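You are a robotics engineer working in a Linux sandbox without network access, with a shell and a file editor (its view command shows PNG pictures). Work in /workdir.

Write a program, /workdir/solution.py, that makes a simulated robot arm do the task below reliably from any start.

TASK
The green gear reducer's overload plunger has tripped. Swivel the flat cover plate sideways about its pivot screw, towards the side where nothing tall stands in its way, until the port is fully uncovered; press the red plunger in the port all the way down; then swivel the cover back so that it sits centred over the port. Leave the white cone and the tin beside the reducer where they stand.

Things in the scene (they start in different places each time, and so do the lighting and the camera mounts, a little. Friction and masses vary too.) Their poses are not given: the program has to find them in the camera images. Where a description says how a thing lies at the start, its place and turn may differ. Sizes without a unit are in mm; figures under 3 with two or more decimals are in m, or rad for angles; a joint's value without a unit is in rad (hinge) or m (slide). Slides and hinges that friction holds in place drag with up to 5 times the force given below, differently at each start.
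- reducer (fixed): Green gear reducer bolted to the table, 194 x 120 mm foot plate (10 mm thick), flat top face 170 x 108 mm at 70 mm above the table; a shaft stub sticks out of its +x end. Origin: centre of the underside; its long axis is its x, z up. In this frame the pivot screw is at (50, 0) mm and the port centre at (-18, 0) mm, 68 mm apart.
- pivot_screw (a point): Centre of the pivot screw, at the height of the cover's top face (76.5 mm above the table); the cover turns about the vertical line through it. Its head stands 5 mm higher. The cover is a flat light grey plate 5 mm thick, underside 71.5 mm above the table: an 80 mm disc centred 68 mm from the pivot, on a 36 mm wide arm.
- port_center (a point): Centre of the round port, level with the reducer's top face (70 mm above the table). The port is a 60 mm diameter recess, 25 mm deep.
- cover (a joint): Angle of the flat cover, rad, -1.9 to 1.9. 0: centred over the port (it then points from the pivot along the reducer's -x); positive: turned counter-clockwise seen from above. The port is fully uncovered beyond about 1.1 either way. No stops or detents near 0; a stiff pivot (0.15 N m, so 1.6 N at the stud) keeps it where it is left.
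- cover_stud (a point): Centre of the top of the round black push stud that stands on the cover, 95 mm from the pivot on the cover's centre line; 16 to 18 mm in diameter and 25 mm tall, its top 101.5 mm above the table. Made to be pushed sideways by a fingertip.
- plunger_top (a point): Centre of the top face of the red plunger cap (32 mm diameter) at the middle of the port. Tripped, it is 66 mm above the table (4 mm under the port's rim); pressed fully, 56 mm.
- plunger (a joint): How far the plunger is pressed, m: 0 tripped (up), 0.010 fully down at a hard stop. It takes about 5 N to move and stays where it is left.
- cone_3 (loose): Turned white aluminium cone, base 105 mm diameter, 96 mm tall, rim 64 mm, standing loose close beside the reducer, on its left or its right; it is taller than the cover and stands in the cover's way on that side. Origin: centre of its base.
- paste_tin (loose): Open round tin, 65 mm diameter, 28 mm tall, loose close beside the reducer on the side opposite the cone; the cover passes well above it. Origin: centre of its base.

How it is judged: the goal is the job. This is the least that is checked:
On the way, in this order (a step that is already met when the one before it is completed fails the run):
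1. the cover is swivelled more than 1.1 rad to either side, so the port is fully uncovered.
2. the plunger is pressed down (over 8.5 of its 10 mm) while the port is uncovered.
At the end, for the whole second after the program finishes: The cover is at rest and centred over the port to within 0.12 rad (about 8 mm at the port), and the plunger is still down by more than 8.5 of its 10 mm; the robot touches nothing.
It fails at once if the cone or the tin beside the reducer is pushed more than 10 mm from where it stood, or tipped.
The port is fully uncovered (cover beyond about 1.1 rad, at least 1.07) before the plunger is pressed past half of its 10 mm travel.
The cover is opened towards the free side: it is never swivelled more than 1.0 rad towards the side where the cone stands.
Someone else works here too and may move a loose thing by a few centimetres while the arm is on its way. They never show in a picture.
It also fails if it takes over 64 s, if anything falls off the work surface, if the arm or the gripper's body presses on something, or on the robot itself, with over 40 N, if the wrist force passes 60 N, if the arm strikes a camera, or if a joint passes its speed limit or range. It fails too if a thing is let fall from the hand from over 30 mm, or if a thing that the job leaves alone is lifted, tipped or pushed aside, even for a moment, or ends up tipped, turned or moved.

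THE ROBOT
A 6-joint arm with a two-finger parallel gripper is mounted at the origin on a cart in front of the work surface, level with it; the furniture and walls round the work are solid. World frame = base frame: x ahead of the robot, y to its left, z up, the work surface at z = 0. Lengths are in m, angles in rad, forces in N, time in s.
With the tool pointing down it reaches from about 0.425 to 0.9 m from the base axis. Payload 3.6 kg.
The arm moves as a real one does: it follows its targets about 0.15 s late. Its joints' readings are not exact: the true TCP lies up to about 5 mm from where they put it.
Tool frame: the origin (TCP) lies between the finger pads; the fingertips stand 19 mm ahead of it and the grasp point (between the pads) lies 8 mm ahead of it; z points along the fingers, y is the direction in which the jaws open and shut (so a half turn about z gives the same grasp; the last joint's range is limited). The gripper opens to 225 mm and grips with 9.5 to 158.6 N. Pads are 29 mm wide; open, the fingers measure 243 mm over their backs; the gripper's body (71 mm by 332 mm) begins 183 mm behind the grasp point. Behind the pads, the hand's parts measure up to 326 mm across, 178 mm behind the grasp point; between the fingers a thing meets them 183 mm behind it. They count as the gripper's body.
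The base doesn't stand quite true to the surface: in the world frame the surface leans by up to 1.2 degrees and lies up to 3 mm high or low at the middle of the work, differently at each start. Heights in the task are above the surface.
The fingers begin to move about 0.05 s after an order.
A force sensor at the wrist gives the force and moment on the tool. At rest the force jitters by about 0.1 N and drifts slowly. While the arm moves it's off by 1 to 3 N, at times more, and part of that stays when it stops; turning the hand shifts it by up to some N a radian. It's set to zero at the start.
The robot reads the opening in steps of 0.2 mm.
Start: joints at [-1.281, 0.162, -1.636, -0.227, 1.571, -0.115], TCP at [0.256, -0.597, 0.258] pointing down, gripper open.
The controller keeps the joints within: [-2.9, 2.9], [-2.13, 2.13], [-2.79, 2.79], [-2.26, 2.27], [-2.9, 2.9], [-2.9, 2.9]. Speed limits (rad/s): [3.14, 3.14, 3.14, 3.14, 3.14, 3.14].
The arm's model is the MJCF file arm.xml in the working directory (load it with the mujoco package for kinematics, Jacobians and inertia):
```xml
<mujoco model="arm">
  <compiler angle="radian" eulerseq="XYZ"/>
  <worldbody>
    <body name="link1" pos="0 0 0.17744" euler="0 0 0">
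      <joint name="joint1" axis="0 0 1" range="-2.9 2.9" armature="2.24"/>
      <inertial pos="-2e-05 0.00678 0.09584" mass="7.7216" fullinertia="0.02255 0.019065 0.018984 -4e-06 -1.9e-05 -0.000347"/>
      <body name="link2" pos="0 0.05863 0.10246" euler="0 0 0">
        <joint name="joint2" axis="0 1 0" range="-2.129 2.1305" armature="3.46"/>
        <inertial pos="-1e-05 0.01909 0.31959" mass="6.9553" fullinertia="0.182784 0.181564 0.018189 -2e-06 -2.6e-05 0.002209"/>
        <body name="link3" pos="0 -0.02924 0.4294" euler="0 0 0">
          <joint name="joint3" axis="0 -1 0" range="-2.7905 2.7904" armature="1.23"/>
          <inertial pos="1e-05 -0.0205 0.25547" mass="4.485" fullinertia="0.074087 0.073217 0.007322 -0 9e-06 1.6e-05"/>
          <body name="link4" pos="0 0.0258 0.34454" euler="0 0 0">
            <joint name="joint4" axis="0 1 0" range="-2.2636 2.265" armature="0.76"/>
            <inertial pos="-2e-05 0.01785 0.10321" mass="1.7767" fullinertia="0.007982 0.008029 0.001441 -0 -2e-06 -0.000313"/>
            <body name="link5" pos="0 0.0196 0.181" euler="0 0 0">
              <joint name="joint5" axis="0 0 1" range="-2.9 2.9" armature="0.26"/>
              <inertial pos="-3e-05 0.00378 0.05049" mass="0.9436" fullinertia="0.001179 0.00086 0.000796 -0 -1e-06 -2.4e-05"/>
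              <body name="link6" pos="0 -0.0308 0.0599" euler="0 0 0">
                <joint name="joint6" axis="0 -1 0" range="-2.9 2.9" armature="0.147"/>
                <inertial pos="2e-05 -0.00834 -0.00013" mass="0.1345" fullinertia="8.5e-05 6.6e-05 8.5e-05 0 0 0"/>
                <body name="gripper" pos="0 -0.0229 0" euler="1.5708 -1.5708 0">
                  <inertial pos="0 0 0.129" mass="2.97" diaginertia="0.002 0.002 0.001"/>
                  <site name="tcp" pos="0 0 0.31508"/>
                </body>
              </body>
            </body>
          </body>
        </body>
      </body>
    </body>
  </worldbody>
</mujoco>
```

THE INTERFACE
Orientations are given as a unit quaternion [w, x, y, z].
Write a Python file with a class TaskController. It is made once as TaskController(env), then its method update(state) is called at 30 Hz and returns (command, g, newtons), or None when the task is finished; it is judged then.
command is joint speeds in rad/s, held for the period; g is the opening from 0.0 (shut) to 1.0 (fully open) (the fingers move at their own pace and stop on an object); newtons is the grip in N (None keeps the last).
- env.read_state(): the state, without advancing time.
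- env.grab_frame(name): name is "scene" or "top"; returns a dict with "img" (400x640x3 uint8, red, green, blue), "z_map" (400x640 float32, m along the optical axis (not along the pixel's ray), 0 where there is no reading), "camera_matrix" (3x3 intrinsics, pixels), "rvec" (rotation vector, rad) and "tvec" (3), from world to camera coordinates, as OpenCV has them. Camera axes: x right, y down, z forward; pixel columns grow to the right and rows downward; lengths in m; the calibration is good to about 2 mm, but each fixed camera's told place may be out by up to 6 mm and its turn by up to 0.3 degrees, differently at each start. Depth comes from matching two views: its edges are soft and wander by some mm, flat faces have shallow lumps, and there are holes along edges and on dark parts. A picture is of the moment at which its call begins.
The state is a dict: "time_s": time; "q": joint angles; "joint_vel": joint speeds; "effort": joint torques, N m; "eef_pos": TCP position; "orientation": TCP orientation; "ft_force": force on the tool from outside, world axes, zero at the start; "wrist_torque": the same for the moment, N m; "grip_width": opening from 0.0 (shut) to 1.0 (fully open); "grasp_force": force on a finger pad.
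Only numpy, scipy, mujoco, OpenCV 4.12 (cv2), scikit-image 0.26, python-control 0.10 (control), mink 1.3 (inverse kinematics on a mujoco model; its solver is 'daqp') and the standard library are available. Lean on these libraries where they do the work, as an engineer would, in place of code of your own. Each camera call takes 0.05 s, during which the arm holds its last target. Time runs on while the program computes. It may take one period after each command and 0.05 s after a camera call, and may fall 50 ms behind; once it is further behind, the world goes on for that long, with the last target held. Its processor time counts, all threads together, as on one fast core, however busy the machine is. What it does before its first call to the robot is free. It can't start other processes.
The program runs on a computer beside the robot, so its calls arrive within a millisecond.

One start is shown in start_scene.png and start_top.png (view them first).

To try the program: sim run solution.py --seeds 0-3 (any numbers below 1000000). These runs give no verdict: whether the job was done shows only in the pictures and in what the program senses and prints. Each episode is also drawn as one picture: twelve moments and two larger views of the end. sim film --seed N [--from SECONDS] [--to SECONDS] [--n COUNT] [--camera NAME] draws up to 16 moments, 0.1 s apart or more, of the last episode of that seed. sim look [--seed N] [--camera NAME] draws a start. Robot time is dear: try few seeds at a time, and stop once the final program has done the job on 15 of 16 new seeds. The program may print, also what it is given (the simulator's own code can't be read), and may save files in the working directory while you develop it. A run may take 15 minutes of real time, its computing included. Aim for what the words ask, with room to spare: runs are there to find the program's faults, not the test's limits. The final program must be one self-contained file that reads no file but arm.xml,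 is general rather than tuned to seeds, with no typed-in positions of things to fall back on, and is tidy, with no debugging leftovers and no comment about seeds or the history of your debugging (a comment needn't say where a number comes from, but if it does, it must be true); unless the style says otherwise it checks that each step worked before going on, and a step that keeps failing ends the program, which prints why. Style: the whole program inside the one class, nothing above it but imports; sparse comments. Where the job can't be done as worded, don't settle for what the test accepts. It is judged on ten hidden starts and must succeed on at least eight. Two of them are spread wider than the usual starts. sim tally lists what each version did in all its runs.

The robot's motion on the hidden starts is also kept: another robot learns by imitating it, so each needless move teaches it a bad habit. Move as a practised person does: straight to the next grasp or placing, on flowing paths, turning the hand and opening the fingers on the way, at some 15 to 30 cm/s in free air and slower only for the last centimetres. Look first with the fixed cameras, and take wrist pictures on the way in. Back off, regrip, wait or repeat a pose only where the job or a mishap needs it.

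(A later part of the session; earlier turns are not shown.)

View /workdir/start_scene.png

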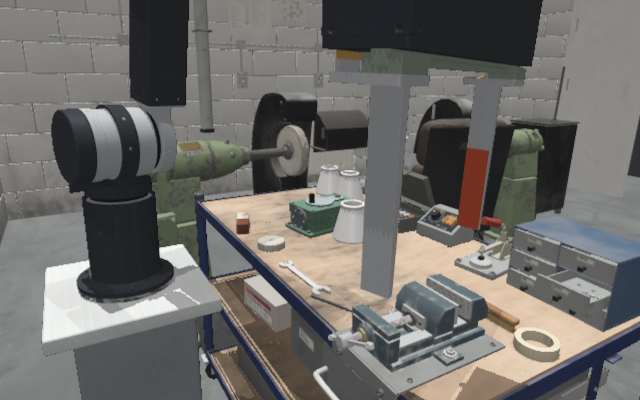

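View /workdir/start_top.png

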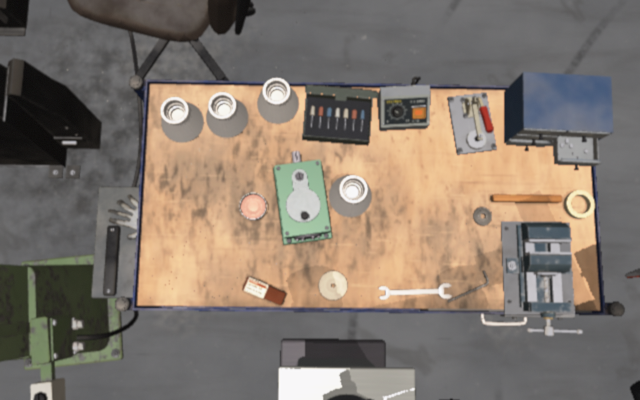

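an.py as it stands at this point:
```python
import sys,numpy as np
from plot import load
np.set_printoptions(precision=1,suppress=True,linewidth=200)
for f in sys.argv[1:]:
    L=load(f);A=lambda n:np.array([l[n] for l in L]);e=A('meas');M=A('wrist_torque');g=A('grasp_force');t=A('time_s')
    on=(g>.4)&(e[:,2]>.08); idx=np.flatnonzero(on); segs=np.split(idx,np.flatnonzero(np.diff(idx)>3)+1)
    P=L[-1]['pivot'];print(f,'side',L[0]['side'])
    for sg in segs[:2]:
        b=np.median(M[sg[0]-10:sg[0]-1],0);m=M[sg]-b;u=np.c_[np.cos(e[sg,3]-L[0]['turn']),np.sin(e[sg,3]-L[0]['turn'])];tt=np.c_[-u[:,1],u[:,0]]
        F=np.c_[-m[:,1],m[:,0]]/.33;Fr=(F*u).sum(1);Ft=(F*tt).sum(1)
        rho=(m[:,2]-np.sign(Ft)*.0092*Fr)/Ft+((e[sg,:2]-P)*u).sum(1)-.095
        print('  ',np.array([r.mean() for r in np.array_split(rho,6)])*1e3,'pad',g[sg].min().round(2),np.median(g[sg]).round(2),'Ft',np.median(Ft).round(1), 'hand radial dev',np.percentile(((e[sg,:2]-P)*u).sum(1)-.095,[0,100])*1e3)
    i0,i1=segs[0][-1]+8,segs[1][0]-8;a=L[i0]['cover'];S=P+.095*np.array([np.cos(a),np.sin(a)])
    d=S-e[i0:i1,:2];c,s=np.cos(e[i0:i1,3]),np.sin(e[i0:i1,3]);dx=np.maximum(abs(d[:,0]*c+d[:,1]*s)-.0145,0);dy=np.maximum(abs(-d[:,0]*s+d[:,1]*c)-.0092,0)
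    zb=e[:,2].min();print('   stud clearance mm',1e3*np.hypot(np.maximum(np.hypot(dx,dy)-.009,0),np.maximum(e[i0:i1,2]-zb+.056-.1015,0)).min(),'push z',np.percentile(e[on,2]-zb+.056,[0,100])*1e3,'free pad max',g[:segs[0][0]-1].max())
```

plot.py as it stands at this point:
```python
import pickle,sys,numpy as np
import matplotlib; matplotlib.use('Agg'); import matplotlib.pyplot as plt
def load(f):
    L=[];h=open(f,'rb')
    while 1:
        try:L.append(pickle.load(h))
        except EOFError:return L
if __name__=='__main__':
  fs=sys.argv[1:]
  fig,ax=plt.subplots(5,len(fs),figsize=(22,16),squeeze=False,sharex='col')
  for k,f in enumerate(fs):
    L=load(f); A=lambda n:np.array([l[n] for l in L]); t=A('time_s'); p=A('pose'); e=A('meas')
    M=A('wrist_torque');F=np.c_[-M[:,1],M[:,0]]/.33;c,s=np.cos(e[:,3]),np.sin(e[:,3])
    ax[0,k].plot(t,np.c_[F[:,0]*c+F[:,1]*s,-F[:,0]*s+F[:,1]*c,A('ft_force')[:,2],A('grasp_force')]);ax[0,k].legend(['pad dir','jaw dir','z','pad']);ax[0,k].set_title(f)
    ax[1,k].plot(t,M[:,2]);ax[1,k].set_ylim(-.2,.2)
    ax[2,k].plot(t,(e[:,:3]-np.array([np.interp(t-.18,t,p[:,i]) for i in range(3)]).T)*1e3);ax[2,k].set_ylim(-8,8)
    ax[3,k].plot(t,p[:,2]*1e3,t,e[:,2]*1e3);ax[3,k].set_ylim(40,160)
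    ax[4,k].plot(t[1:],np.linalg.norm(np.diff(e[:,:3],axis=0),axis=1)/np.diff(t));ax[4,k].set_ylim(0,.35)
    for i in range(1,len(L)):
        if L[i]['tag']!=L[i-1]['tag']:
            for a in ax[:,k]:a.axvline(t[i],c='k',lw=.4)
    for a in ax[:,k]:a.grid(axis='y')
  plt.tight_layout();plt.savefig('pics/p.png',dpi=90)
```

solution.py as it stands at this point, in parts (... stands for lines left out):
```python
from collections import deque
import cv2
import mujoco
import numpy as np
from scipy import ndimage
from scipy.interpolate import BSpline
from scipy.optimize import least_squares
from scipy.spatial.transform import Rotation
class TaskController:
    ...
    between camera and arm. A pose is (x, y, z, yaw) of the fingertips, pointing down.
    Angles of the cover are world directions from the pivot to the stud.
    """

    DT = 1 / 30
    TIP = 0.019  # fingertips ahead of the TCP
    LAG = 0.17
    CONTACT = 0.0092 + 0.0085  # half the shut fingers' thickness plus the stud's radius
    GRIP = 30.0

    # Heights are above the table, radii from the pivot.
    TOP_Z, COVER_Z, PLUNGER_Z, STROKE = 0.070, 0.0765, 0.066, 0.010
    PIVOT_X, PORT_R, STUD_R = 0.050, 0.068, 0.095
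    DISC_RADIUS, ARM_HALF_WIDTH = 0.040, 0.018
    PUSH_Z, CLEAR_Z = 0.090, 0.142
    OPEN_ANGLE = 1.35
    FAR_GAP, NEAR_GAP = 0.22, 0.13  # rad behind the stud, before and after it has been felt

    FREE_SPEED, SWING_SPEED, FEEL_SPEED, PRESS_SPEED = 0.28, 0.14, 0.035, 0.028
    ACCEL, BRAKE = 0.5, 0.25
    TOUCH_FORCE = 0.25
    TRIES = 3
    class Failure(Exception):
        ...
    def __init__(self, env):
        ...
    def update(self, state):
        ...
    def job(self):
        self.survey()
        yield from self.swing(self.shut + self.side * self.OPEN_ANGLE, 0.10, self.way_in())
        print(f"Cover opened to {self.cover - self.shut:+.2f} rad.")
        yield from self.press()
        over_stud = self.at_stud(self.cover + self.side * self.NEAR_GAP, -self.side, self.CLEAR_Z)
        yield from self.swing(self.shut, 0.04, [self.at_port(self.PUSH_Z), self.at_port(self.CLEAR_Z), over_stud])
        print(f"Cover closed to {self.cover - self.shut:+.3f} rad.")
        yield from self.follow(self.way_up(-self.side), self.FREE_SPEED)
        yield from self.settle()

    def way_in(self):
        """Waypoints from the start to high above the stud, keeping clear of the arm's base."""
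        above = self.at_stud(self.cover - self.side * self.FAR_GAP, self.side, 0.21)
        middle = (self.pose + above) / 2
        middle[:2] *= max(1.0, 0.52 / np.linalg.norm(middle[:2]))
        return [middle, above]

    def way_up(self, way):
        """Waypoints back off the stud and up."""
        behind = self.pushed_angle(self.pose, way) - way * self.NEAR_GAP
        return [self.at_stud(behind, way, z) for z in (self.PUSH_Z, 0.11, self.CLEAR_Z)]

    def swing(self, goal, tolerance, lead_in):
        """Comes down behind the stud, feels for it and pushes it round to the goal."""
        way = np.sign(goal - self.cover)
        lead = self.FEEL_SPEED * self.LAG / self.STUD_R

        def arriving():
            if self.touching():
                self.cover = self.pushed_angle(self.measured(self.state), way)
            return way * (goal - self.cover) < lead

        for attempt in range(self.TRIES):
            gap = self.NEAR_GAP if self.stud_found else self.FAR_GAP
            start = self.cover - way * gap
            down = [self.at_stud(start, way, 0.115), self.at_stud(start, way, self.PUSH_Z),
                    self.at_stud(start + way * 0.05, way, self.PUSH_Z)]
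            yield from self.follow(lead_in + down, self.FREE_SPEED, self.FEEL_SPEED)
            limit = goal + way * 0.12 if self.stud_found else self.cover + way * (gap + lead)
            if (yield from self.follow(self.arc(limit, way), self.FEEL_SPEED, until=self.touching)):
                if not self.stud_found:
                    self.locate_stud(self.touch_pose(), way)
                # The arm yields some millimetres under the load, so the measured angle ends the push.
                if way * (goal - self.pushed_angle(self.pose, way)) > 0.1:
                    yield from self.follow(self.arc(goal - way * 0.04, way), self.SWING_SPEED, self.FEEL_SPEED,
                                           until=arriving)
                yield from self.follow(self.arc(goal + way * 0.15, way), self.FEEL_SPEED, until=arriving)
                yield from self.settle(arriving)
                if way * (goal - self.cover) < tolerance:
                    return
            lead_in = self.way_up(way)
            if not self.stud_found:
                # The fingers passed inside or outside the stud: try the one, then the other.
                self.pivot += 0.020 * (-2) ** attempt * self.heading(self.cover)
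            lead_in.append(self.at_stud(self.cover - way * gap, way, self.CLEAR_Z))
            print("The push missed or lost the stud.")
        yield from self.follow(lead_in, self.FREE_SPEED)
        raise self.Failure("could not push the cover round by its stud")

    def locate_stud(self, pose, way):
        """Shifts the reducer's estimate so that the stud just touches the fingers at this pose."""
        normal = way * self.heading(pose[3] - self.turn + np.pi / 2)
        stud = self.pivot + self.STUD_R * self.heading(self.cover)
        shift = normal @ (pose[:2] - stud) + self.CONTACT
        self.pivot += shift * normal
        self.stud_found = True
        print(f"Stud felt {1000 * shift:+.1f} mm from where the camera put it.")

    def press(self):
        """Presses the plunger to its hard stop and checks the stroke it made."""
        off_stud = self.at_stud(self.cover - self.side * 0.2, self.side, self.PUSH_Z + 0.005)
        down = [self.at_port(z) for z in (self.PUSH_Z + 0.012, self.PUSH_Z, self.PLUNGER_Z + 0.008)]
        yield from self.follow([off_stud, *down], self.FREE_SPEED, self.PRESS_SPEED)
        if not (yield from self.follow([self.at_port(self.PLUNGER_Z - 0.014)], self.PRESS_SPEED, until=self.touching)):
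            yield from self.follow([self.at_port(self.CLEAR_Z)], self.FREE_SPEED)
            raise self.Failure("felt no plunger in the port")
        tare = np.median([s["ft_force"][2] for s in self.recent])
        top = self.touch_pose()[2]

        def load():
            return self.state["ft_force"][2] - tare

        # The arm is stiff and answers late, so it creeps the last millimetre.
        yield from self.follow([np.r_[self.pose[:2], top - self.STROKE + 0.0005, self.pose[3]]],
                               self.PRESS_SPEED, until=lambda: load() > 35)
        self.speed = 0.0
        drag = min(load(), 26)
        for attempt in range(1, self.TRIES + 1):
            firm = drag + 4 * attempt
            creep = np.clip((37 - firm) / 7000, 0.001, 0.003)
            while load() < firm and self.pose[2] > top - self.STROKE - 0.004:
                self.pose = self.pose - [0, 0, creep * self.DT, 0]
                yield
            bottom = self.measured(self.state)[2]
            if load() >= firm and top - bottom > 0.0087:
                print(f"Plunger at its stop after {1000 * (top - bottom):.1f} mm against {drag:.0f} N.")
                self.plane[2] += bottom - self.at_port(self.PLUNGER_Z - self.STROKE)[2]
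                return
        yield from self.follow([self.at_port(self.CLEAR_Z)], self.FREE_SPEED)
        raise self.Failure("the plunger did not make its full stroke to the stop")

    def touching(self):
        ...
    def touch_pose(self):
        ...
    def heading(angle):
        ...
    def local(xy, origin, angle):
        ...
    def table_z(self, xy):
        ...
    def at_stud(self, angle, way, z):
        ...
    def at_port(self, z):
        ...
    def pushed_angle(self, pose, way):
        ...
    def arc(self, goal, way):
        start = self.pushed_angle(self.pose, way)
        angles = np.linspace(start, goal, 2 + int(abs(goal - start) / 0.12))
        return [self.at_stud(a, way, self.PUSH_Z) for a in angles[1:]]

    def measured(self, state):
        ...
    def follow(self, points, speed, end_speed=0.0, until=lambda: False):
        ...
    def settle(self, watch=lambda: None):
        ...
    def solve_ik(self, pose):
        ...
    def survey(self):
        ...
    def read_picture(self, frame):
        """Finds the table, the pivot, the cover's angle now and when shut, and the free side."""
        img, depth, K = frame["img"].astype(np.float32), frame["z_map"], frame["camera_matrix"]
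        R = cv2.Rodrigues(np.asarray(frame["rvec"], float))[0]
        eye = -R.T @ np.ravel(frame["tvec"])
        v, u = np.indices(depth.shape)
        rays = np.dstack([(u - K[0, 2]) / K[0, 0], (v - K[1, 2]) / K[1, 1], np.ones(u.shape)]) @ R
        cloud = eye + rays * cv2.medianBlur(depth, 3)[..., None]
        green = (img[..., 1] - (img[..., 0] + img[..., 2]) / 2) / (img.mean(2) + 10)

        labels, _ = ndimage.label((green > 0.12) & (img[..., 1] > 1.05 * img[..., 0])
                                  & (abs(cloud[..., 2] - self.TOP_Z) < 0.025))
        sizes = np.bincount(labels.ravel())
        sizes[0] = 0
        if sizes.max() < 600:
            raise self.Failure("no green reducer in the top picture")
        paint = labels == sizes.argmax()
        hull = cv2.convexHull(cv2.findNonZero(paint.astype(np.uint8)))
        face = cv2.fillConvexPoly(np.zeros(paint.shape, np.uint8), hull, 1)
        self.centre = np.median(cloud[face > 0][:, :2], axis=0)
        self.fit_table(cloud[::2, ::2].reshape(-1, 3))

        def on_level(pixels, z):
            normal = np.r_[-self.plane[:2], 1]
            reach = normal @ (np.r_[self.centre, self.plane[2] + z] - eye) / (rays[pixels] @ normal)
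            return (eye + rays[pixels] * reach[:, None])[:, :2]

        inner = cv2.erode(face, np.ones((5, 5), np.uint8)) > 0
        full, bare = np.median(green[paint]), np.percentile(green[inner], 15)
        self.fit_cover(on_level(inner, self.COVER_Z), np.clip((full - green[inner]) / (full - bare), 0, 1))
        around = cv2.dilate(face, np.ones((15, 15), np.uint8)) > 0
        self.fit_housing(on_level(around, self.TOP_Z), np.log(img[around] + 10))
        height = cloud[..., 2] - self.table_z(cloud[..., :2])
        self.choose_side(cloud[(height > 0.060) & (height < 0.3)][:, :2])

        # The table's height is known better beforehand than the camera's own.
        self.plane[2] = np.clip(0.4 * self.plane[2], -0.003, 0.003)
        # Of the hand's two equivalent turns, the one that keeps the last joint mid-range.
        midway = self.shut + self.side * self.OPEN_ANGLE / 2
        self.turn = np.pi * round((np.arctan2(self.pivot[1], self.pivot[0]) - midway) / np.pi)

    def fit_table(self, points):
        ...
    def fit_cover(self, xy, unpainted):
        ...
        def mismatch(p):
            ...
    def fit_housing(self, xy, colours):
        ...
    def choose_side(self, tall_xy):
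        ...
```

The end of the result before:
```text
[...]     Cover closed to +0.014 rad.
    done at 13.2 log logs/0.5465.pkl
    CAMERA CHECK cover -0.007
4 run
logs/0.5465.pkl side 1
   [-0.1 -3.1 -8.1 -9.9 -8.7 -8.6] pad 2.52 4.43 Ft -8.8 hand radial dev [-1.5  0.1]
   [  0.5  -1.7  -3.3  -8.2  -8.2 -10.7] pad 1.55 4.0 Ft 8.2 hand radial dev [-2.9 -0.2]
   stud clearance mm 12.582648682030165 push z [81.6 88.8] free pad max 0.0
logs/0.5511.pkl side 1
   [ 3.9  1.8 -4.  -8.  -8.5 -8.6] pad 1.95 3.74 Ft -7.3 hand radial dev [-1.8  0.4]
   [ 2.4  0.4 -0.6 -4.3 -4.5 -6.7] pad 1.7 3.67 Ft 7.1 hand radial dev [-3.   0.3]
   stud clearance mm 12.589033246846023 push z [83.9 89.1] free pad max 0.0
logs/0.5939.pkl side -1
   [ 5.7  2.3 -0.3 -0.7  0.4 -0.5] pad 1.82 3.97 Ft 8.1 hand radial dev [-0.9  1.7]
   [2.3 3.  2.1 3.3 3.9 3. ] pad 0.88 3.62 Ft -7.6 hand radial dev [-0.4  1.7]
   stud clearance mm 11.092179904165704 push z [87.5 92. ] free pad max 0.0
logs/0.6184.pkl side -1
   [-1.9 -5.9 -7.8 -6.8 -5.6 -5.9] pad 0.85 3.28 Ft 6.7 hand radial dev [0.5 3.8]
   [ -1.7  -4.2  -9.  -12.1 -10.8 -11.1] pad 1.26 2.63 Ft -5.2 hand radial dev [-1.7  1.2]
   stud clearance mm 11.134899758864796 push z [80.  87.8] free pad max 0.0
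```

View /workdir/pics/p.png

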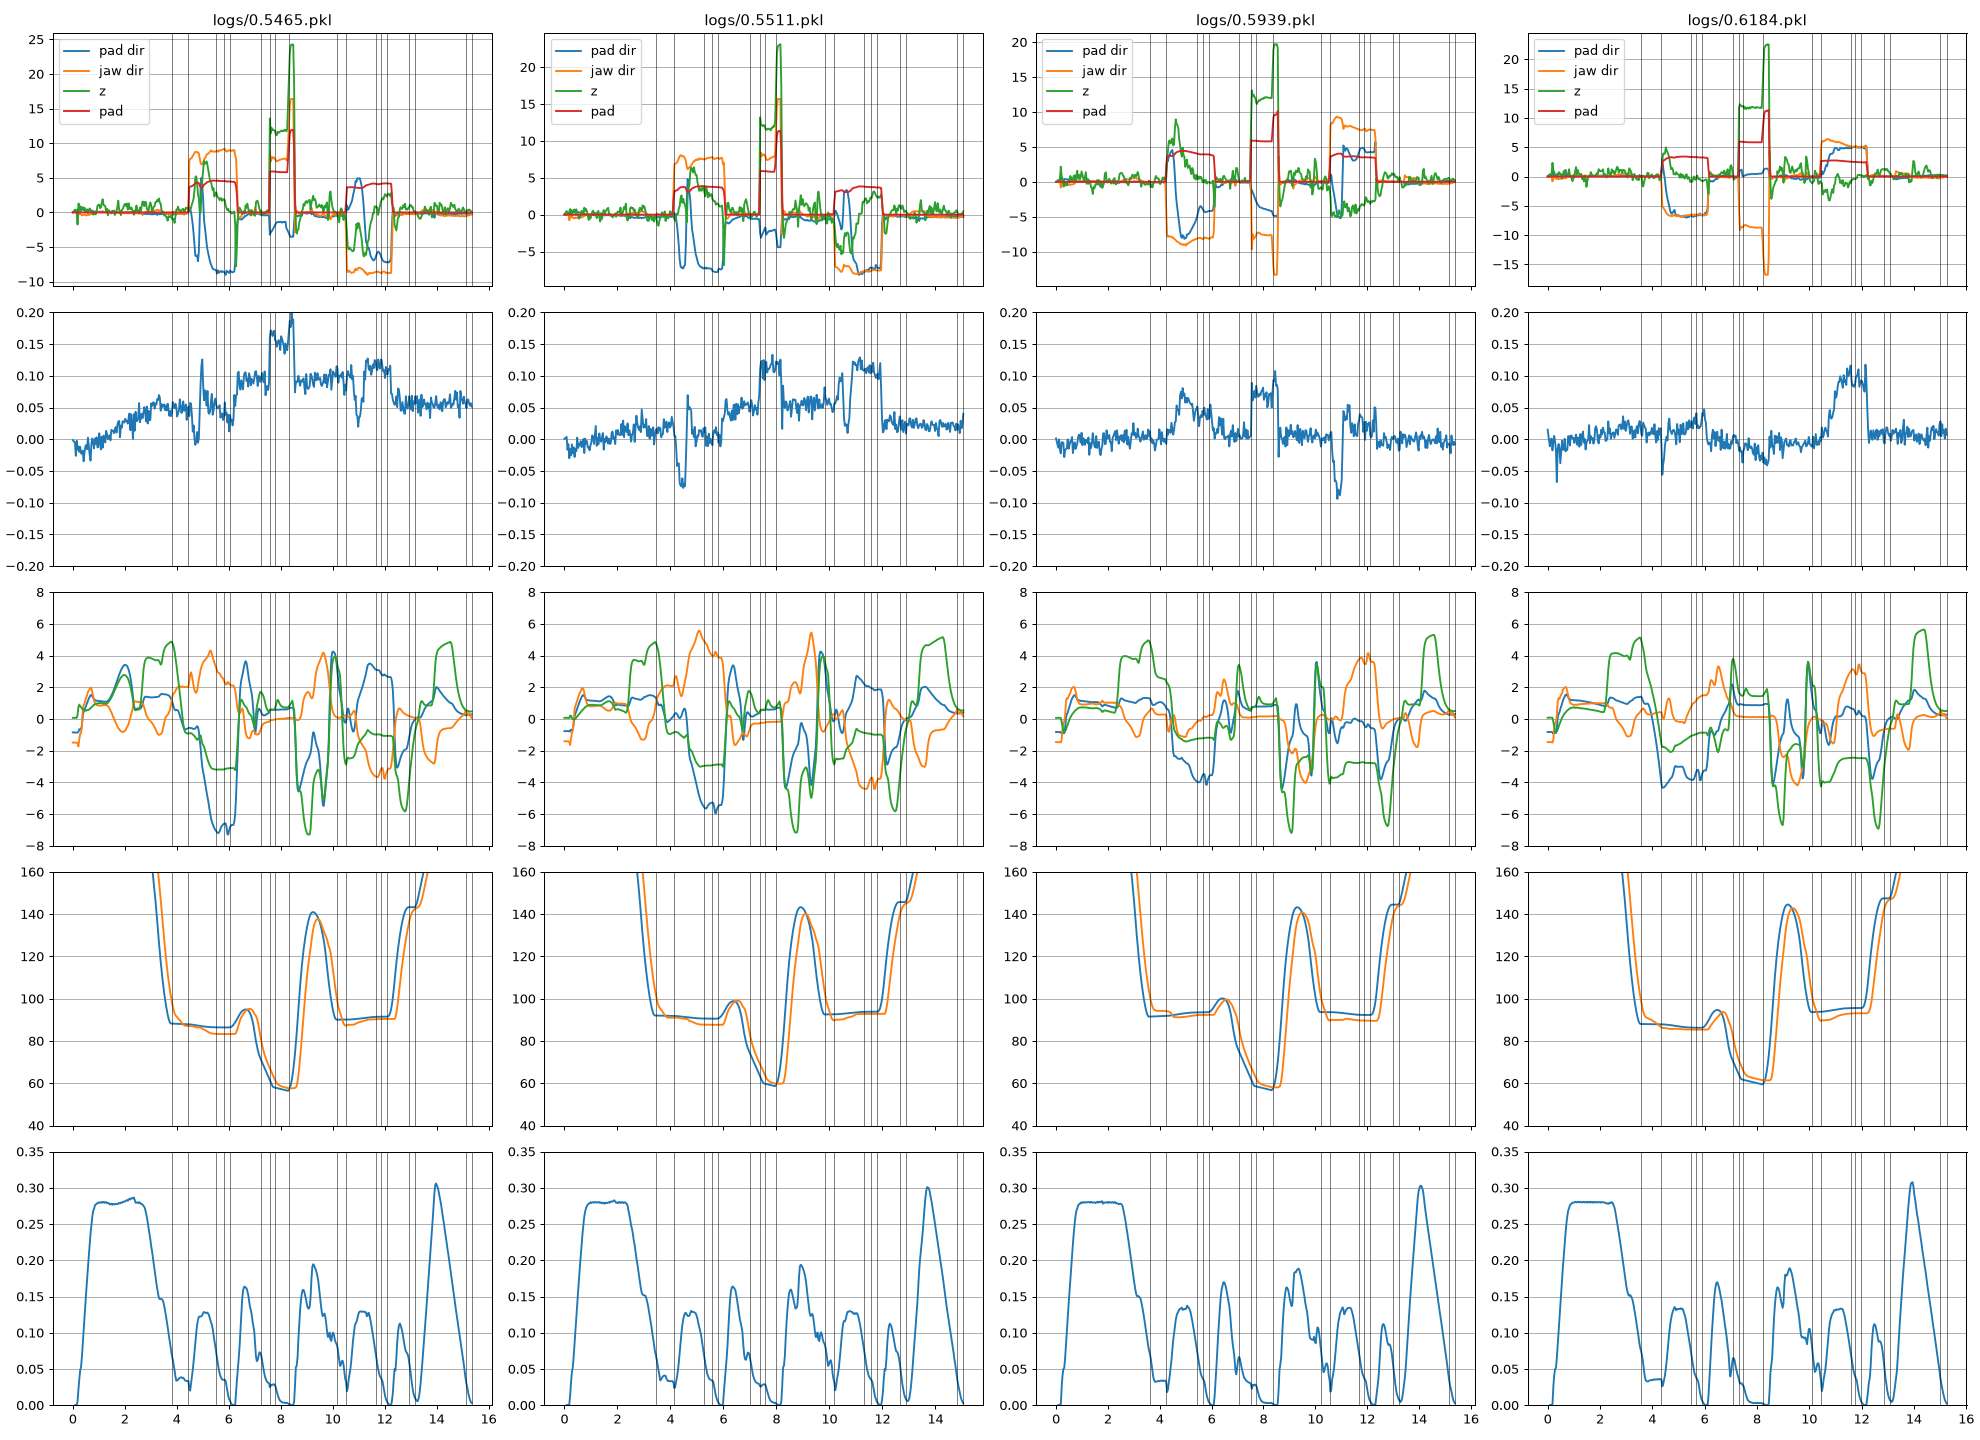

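```bash
cd /workdir; sed -i 's/PUSH_Z, CLEAR_Z = 0.090, 0.142/PUSH_Z, CLEAR_Z = 0.092, 0.142/; s/np.clip(0.4 \* self.plane\[2\], -0.003, 0.003)/np.clip(0.15 * self.plane[2], -0.003, 0.003)/; s/self.PLUNGER_Z + 0.008/self.PLUNGER_Z + 0.010/; s/(self.PUSH_Z + 0.012, self.PUSH_Z, self/(self.PUSH_Z + 0.010, self.PUSH_Z, self/' solution.py
cat solution.py tail.py > inj.py; cat >> inj.py <<'E'
    def survey(self):
        super().survey()
        er,et={551:(.011,.012),519:(-.011,-.004),594:(-.027,0),586:(-.012,-.010)}[round(self.pivot[0]*1000)]
        print('INJECT',er,et)
        self.pivot+=er*self.heading(self.cover)+et*self.side*self.heading(self.cover+np.pi/2)
E
rm logs/*; sim run inj.py --seeds 0-3 | grep -v drawn; python an.py logs/*
```

```text
seed 0: ran (15.97 s)
  peaks (forces smoothed over 0.04 s; joint_speed as a share of its limit): {'wrist_N': 27.3, 'joint_speed': 0.56}
  printed:
    INJECT 0.011 0.012
    Stud felt -14.7 mm from where the camera put it.
    Cover opened to +1.34 rad.
    Plunger at its stop after 9.5 mm against 11 N.
    Cover closed to +0.010 rad.
    done at 12.4 log logs/0.5376.pkl
    CAMERA CHECK cover -0.019
seed 1: ran (16.8 s)
  peaks (forces smoothed over 0.04 s; joint_speed as a share of its limit): {'wrist_N': 25.06, 'joint_speed': 0.53}
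  printed:
    INJECT -0.011 -0.004
    Stud felt -2.5 mm from where the camera put it.
    Cover opened to -1.35 rad.
    Plunger at its stop after 10.0 mm against 12 N.
    Cover closed to -0.015 rad.
    done at 13.3 log logs/0.5311.pkl
    CAMERA CHECK cover -0.01
seed 2: ran (22.85 s)
  peaks (forces smoothed over 0.04 s; joint_speed as a share of its limit): {'wrist_N': 5.79, 'joint_speed': 0.79}
  printed:
    INJECT -0.027 0
    Stud felt +17.1 mm from where the camera put it.
    The push missed or lost the stud.
    The push missed or lost the stud.
    The push missed or lost the stud.
    Stopped: could not push the cover round by its stud
seed 3: ran (17.07 s)
  peaks (forces smoothed over 0.04 s; joint_speed as a share of its limit): {'wrist_N': 24.52, 'joint_speed': 0.53}
  printed:
    INJECT -0.012 -0.01
    Stud felt +13.1 mm from where the camera put it.
    Cover opened to -1.35 rad.
    Plunger at its stop after 10.1 mm against 12 N.
    Cover closed to -0.009 rad.
    done at 13.6 log logs/0.6009.pkl
    CAMERA CHECK cover 0.021
4 run
logs/0.5311.pkl side -1
   [10.9  8.6  5.1 -2.1 -4.4 -6.9] pad 1.71 3.02 Ft 6.2 hand radial dev [-0.9  2.1]
   [ 3.7  4.5  6.7  2.8  1.9 -1. ] pad 1.43 3.67 Ft -7.6 hand radial dev [-1.   3.5]
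   stud clearance mm 11.043065404105436 push z [86.8 90.1] free pad max 0.0
logs/0.5376.pkl side 1
   [ -5.9  -8.9 -10.  -11.6 -11.1 -10.4] pad 1.62 4.15 Ft -8.3 hand radial dev [-1.7  0.5]
   [ -0.   -5.1  -9.3 -13.9 -15.1 -16.9] pad 0.65 3.1 Ft 6.3 hand radial dev [-4.5 -0.4]
   stud clearance mm 12.728679656921658 push z [84.5 92.3] free pad max 0.0
logs/0.6009.pkl side -1
   [11.2 13.  12.2  7.4  4.9  3.8] pad 0.98 2.34 Ft 4.8 hand radial dev [-0.1  2.2]
   [ 8.7 11.8 10.7  8.9 11.8 12.1] pad 1.16 2.75 Ft -5.6 hand radial dev [-0.5  3.2]
   stud clearance mm 9.570089421229078 push z [87.6 91.2] free pad max 0.0
logs/0.6207.pkl side -1
   [40.  36.5 42.1 36.7 33.6  nan] pad 1.0 2.05 Ft 3.6 hand radial dev [2.4 3.6]
/workdir/an.py:12: RuntimeWarning: Mean of empty slice.
  print('  ',np.array([r.mean() for r in np.array_split(rho,6)])*1e3,'pad',g[sg].min().round(2),np.median(g[sg]).round(2),'Ft',np.median(Ft).round(1), 'hand radial dev',np.percentile(((e[sg,:2]-P)*u).sum(1)-.095,[0,100])*1e3)
numpy/_core/_methods.py:144: RuntimeWarning: invalid value encountered in scalar divide
  ret = ret.dtype.type(ret / rcount)
Traceback (most recent call last):
  File "/workdir/an.py", line 13, in <module>
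    i0,i1=segs[0][-1]+8,segs[1][0]-8;a=L[i0]['cover'];S=P+.095*np.array([np.cos(a),np.sin(a)])
                        ~~~~^^^
IndexError: list index out of range
```

```bash
cd /workdir; python - <<'E'
s=open('solution.py').read()
a=s.index("    def locate_stud");b=s.index("    def press(self):")
s=s[:a]+'''    def locate_stud(self, way):
        """Moves the reducer's estimate to where the first touch says the stud is."""
        touch = self.touch_pose()
        tare = np.median([s["wrist_torque"] for s in self.recent][:-1], axis=0)
        onward = self.pushed_angle(self.pose, way) + way * 0.2
        yield from self.follow(self.arc(onward, way), self.SWING_SPEED, self.SWING_SPEED)

        # The twist about the fingers tells how far along their back the stud bears.
        outward, ahead = (self.heading(touch[3] - self.turn + a) for a in (0, way * np.pi / 2))
        moment = np.mean([s["wrist_torque"] for s in self.recent][-6:], axis=0) - tare
        force = np.array([-moment[1], moment[0]]) / self.LEVER
        push, rub = force @ ahead, force @ outward
        twist = way * moment[2] + self.FINGER * rub
        offset = np.clip(twist * push / (push ** 2 + 1.5 ** 2), -0.02, 0.02)  # a light push says little
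        pivot = touch[:2] + offset * outward + self.CONTACT * ahead - self.STUD_R * self.heading(self.cover)
        print("Stud felt {:+.1f}, {:+.1f} mm from where the camera put it.".format(*1000 * (pivot - self.pivot)))
        self.pivot, self.stud_found = pivot, True

'''+s[b:]
s=s.replace("self.locate_stud(self.touch_pose(), way)","yield from self.locate_stud(way)")
s=s.replace("""    CONTACT = 0.0092 + 0.0085  # half the shut fingers' thickness plus the stud's radius
""","""    LEVER = 0.33  # wrist sensor to fingertips
    FINGER = 0.0092  # half the shut fingers' thickness
    CONTACT = FINGER + 0.0085  # plus the stud's radius
""")
s=s.replace('''        start = self.pushed_angle(self.pose, way)
        angles = np.linspace(start, goal, 2 + int(abs(goal - start) / 0.12))
        return [self.at_stud(a, way, self.PUSH_Z) for a in angles[1:]]
''','''        """Waypoints round the pivot, easing from the present target on to the stud's circle."""
        start = self.pushed_angle(self.pose, way)
        off = self.pose - self.at_stud(start, way, self.PUSH_Z)
        shares = np.linspace(0, 1, 2 + int(abs(goal - start) / 0.12))[1:]
        return [self.at_stud(start + f * (goal - start), way, self.PUSH_Z) + (1 - f) ** 2 * off for f in shares]
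''')
open('solution.py','w').write(s)
E
cat solution.py tail.py > inj.py; cat >> inj.py <<'E'
    def survey(self):
        super().survey()
        er,et={551:(.018,.005),519:(-.016,-.004),594:(-.027,0),586:(.032,0)}[round(self.pivot[0]*1000)]
        d=er*self.heading(self.cover)+et*self.side*self.heading(self.cover+np.pi/2)
        print('INJECT',er,et,d*1000)
        self.pivot+=d
E
rm logs/*; sim run inj.py --seeds 0-3 | grep -v drawn; python an.py logs/*
```

```text
seed 0: ran (16.3 s)
  peaks (forces smoothed over 0.04 s; joint_speed as a share of its limit): {'wrist_N': 28.45, 'joint_speed': 0.52}
  printed:
    INJECT 0.018 0.005 [-18.66920084  -0.67892572]
    Stud felt +11.3, +3.0 mm from where the camera put it.
    Cover opened to +1.34 rad.
    Plunger at its stop after 9.5 mm against 12 N.
    Cover closed to +0.010 rad.
    done at 12.8 log logs/0.5324.pkl
    CAMERA CHECK cover 0.002
seed 1: ran (16.83 s)
  peaks (forces smoothed over 0.04 s; joint_speed as a share of its limit): {'wrist_N': 28.36, 'joint_speed': 0.56}
  printed:
    INJECT -0.016 -0.004 [16.34536385  2.1975169 ]
    Stud felt -11.7, -7.8 mm from where the camera put it.
    Cover opened to -1.34 rad.
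    Plunger at its stop after 10.0 mm against 12 N.
    Cover closed to -0.006 rad.
    done at 13.3 log logs/0.5357.pkl
    CAMERA CHECK cover 0.008
seed 2: stopped at 8.91 s: the force at the wrist passed 60 N (8.91 s)
  peaks (forces smoothed over 0.04 s; joint_speed as a share of its limit): {'wrist_N': 64.41, 'joint_speed': 0.81}
  printed:
    INJECT -0.027 0 [26.75408969 -3.63575093]
    Stud felt -18.5, +24.2 mm from where the camera put it.
    The push missed or lost the stud.
seed 3: ran (22.57 s)
  peaks (forces smoothed over 0.04 s; joint_speed as a share of its limit): {'wrist_N': 30.67, 'joint_speed': 0.52}
  printed:
    INJECT 0.032 0 [-29.20337164 -13.08293105]
    The push missed or lost the stud.
    The push missed or lost the stud.
    Stud felt +1.7, +7.0 mm from where the camera put it.
    Cover opened to -1.34 rad.
    Plunger at its stop after 10.0 mm against 11 N.
    Cover closed to -0.010 rad.
    done at 19.1 log logs/0.5567.pkl
    CAMERA CHECK cover -0.011
4 run
logs/0.5324.pkl side 1
   [ -0.7  -5.3 -11.1 -13.1 -11.1 -12.3] pad 2.5 4.13 Ft -8.2 hand radial dev [-1.8  9.9]
   [ -3.5  -5.5  -8.5 -12.7 -13.1 -14.9] pad 0.6 3.28 Ft 6.7 hand radial dev [-3.4 -0.4]
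   stud clearance mm 12.707790898578914 push z [84.3 91.4] free pad max 0.0
logs/0.5357.pkl side -1
   [  1.6   0.9  -0.6  -6.4  -8.2 -16.7] pad 0.71 3.09 Ft 6.5 hand radial dev [-14.    0.4]
   [ 0.6 -3.1 -4.1 -6.2 -7.  -9.5] pad 1.62 3.1 Ft -7.0 hand radial dev [-1.9  0.8]
   stud clearance mm 11.187428560393274 push z [86.5 91.1] free pad max 0.0
logs/0.5567.pkl side -1
   [ -1.6  -8.4  -9.  -10.2  -8.   -7.3] pad 1.52 3.44 Ft 6.9 hand radial dev [0.3 5.1]
   [ -3.1  -6.2  -7.  -11.3  -9.1  -9.7] pad 0.54 2.28 Ft -4.5 hand radial dev [-2.8  1.9]
   stud clearance mm 9.638727349321195 push z [87.6 90.2] free pad max 0.0
logs/0.6207.pkl side -1
   [14.7 11.7 21.1 17.7 18.2  nan] pad 1.0 2.23 Ft 4.0 hand radial dev [-23.4 -21.7]
   [ -1.3 -28.2   nan   nan   nan   nan] pad 7.58 20.22 Ft 3.6 hand radial dev [-3.6 -2.9]
   stud clearance mm 0.0 push z [56. 68.] free pad max 0.0
/workdir/an.py:12: RuntimeWarning: Mean of empty slice.
  print('  ',np.array([r.mean() for r in np.array_split(rho,6)])*1e3,'pad',g[sg].min().round(2),np.median(g[sg]).round(2),'Ft',np.median(Ft).round(1), 'hand radial dev',np.percentile(((e[sg,:2]-P)*u).sum(1)-.095,[0,100])*1e3)
numpy/_core/_methods.py:144: RuntimeWarning: invalid value encountered in scalar divide
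  ret = ret.dtype.type(ret / rcount)
```

```bash
cd /workdir; python - <<'E'
s=open('solution.py').read()
a=s.index("        for attempt in range(self.TRIES):\n            gap");b=s.index("    def locate_stud")
s=s[:a]+'''        gap = self.NEAR_GAP if self.stud_found else self.FAR_GAP
        for attempt in range(self.TRIES):
            start = self.cover - way * gap
            down = [self.at_stud(start, way, 0.115), self.at_stud(start, way, self.PUSH_Z),
                    self.at_stud(start + way * 0.05, way, self.PUSH_Z)]
            yield from self.follow(lead_in + down, self.FREE_SPEED, self.FEEL_SPEED)
            limit = goal + way * 0.12 if self.stud_found else self.cover + way * (gap + lead)
            felt = yield from self.follow(self.arc(limit, way), self.FEEL_SPEED, until=self.touching)
            if felt and not self.stud_found:
                yield from self.locate_stud(way)
            if felt and self.stud_found:
                # The arm yields some millimetres under the load, so the measured angle ends the push.
                if way * (goal - self.pushed_angle(self.pose, way)) > 0.1:
                    yield from self.follow(self.arc(goal - way * 0.04, way), self.SWING_SPEED, self.FEEL_SPEED,
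                                           until=arriving)
                yield from self.follow(self.arc(goal + way * 0.15, way), self.FEEL_SPEED, until=arriving)
                yield from self.settle(arriving)
                if way * (goal - self.cover) < tolerance:
                    return
            print("The push missed or lost the stud.")
            yield from self.settle()
            lead_in = [self.pose + [0, 0, rise, 0] for rise in (0.025, self.CLEAR_Z - self.PUSH_Z)]
            if not felt and not self.stud_found:
                # The fingers passed inside or outside the stud: try the one, then the other.
                self.pivot += self.SIDESTEP * (-2) ** attempt * self.heading(self.cover)
            gap = self.FAR_GAP
            lead_in.append(self.at_stud(self.cover - way * gap, way, self.CLEAR_Z))
        yield from self.follow(lead_in, self.FREE_SPEED)
        raise self.Failure("could not push the cover round by its stud")

'''+s[b:]
s=s.replace('''        offset = np.clip(twist * push / (push ** 2 + 1.5 ** 2), -0.02, 0.02)  # a light push says little
''','''        offset = twist * push / (push ** 2 + 1.5 ** 2)  # a light push says little
        if not self.touching() or abs(offset) > self.SIDESTEP:
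            # Only grazed by an edge: this tells no more than which way to step.
            self.pivot += self.SIDESTEP * np.sign(offset) * outward
            return
''')
a=s.index("    def way_up");b=s.index("    def swing")
s=s[:a]+s[b:]
s=s.replace("        yield from self.follow(self.way_up(-self.side), self.FREE_SPEED)\n","""        away = [self.at_stud(self.cover + self.side * self.NEAR_GAP, -self.side, z)
                for z in (self.PUSH_Z, 0.11, self.CLEAR_Z)]
        yield from self.follow(away, self.FREE_SPEED)
""")
s=s.replace("    TRIES = 3\n","    SIDESTEP = 0.020\n    TRIES = 3\n")
open('solution.py','w').write(s)
E
cat solution.py tail.py > inj.py; cat >> inj.py <<'E'
    def survey(self):
        super().survey()
        er,et={551:(.024,0),594:(-.027,0)}[round(self.pivot[0]*1000)]
        d=er*self.heading(self.cover)+et*self.side*self.heading(self.cover+np.pi/2)
        print('INJECT',er,et,d*1000)
        self.pivot+=d
E
rm logs/*; sim run inj.py --seeds 0,2 | grep -v drawn
cat solution.py tail.py > dev.py;  rm logs/*; sim run dev.py --seeds 100-105 | grep -v drawn; python an.py logs/*; python plot.py $(ls logs/* | head -4)
```

View /workdir/pics/p.png

```text
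seed 0: ran (15.72 s)
  peaks (forces smoothed over 0.04 s; joint_speed as a share of its limit): {'wrist_N': 38.16, 'joint_speed': 0.83}
  printed:
    INJECT 0.024 0 [-23.34259555   5.57882003]
    Stud felt +9.0, -7.8 mm from where the camera put it.
    The push missed or lost the stud.
    Cover opened to +1.34 rad.
    Stopped: the plunger did not make its full stroke to the stop
seed 2: ran (19.67 s)
  peaks (forces smoothed over 0.04 s; joint_speed as a share of its limit): {'wrist_N': 24.83, 'joint_speed': 0.55}
  printed:
    INJECT -0.027 0 [26.75408969 -3.63575093]
    The push missed or lost the stud.
    Stud felt -10.5, -2.6 mm from where the camera put it.
    Cover opened to -1.34 rad.
    Plunger at its stop after 9.7 mm against 11 N.
    Cover closed to -0.016 rad.
    done at 16.1 log logs/0.6207.pkl
    CAMERA CHECK cover -0.005
2 run
seed 100: ran (16.5 s)
  peaks (forces smoothed over 0.04 s; joint_speed as a share of its limit): {'wrist_N': 28.2, 'joint_speed': 0.61}
  printed:
    Stud felt +0.7, +14.3 mm from where the camera put it.
    Cover opened to +1.34 rad.
    Plunger at its stop after 9.2 mm against 12 N.
    Cover closed to +0.012 rad.
    done at 13.0 log logs/0.4909.pkl
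    CAMERA CHECK cover -0.019
seed 101: ran (16.27 s)
  peaks (forces smoothed over 0.04 s; joint_speed as a share of its limit): {'wrist_N': 24.85, 'joint_speed': 0.52}
  printed:
    Stud felt -5.9, +0.2 mm from where the camera put it.
    Cover opened to -1.34 rad.
    Plunger at its stop after 9.2 mm against 11 N.
    Cover closed to -0.006 rad.
    done at 12.8 log logs/0.6246.pkl
    CAMERA CHECK cover 0.032
seed 102: ran (17.0 s)
  peaks (forces smoothed over 0.04 s; joint_speed as a share of its limit): {'wrist_N': 25.49, 'joint_speed': 0.53}
  printed:
    Stud felt -5.6, -1.3 mm from where the camera put it.
    Cover opened to -1.35 rad.
    Plunger at its stop after 10.1 mm against 11 N.
    Cover closed to -0.009 rad.
    done at 13.5 log logs/0.5816.pkl
    CAMERA CHECK cover -0.002
seed 103: ran (15.8 s)
  peaks (forces smoothed over 0.04 s; joint_speed as a share of its limit): {'wrist_N': 20.42, 'joint_speed': 0.57}
  printed:
    Stud felt -1.6, -10.5 mm from where the camera put it.
    Cover opened to -1.34 rad.
    Plunger at its stop after 9.7 mm against 6 N.
    Cover closed to -0.006 rad.
    done at 12.3 log logs/0.6036.pkl
    CAMERA CHECK cover 0.007
seed 104: ran (16.87 s)
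  peaks (forces smoothed over 0.04 s; joint_speed as a share of its limit): {'wrist_N': 27.85, 'joint_speed': 0.55}
  printed:
    Stud felt +5.6, +4.0 mm from where the camera put it.
    Cover opened to +1.34 rad.
    Plunger at its stop after 9.8 mm against 12 N.
    Cover closed to +0.002 rad.
    done at 13.3 log logs/0.5437.pkl
    CAMERA CHECK cover -0.025
seed 105: ran (16.37 s)
  peaks (forces smoothed over 0.04 s; joint_speed as a share of its limit): {'wrist_N': 26.98, 'joint_speed': 0.55}
  printed:
    Stud felt -13.5, -3.5 mm from where the camera put it.
    Cover opened to -1.35 rad.
    Plunger at its stop after 9.2 mm against 9 N.
    Cover closed to -0.005 rad.
    done at 12.8 log logs/0.5570.pkl
    CAMERA CHECK cover 0.016
6 run
logs/0.4909.pkl side 1
   [ -0.8  -2.4 -11.5 -13.6 -11.6 -14. ] pad 0.85 1.0 Ft -2.1 hand radial dev [-5.7  1.7]
   [  8.    1.   -5.7 -10.   -5.6 -13.6] pad 0.75 0.97 Ft 2.0 hand radial dev [-3.7  3. ]
   stud clearance mm 9.94952165462037 push z [86.7 92. ] free pad max 0.0
logs/0.5437.pkl side 1
   [-0.4 -0.2 -0.6 -0.8 -0.8 -1.3] pad 1.04 1.78 Ft -3.7 hand radial dev [-2.1  4.5]
   [ 2.3 -0.7 -4.6 -7.1 -1.8 -8.7] pad 0.66 1.48 Ft 3.2 hand radial dev [-3.8  1.4]
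   stud clearance mm 8.641194796501875 push z [86.1 91.5] free pad max 0.0
logs/0.5570.pkl side -1
   [ 3.4  8.3  8.3 17.8 34.4 22.9] pad 0.48 1.28 Ft 2.9 hand radial dev [-7.5  1.7]
   [-0.4  1.9  7.2 18.4 24.9 21.4] pad 1.0 1.3 Ft -2.8 hand radial dev [-1.1  1.8]
   stud clearance mm 12.267982397124786 push z [85.3 91.4] free pad max 0.0
logs/0.5816.pkl side -1
   [ 1.9 -0.2 -0.7 -2.5 -3.2 -3.9] pad 1.79 2.55 Ft 5.3 hand radial dev [-4.6 -0.1]
   [ 0.1 -2.8 -4.3 -3.3 -1.8 -3.5] pad 0.68 2.52 Ft -5.1 hand radial dev [-0.8  1.4]
   stud clearance mm 12.139380508216705 push z [89.6 92.5] free pad max 0.0
logs/0.6036.pkl side -1
   [-1.3  1.  -4.2 -5.4 -3.1 -2.6] pad 1.51 2.9 Ft 5.8 hand radial dev [-2.8  2.4]
   [ 0.3 -0.6  1.3 -0.2 -1.6 -0.6] pad 1.22 2.39 Ft -4.8 hand radial dev [-1.4  1.6]
   stud clearance mm 10.489708393287387 push z [89.4 92. ] free pad max 0.0
logs/0.6246.pkl side -1
   [ 2.1  6.5  9.7 11.4 14.7 17. ] pad 0.53 2.17 Ft 4.6 hand radial dev [-5.7  1.4]
   [-1.   2.9  8.6 13.9 19.5 18.4] pad 1.65 1.81 Ft -3.8 hand radial dev [-0.6  1.6]
   stud clearance mm 10.228461670474207 push z [86.5 90.5] free pad max 0.0
```

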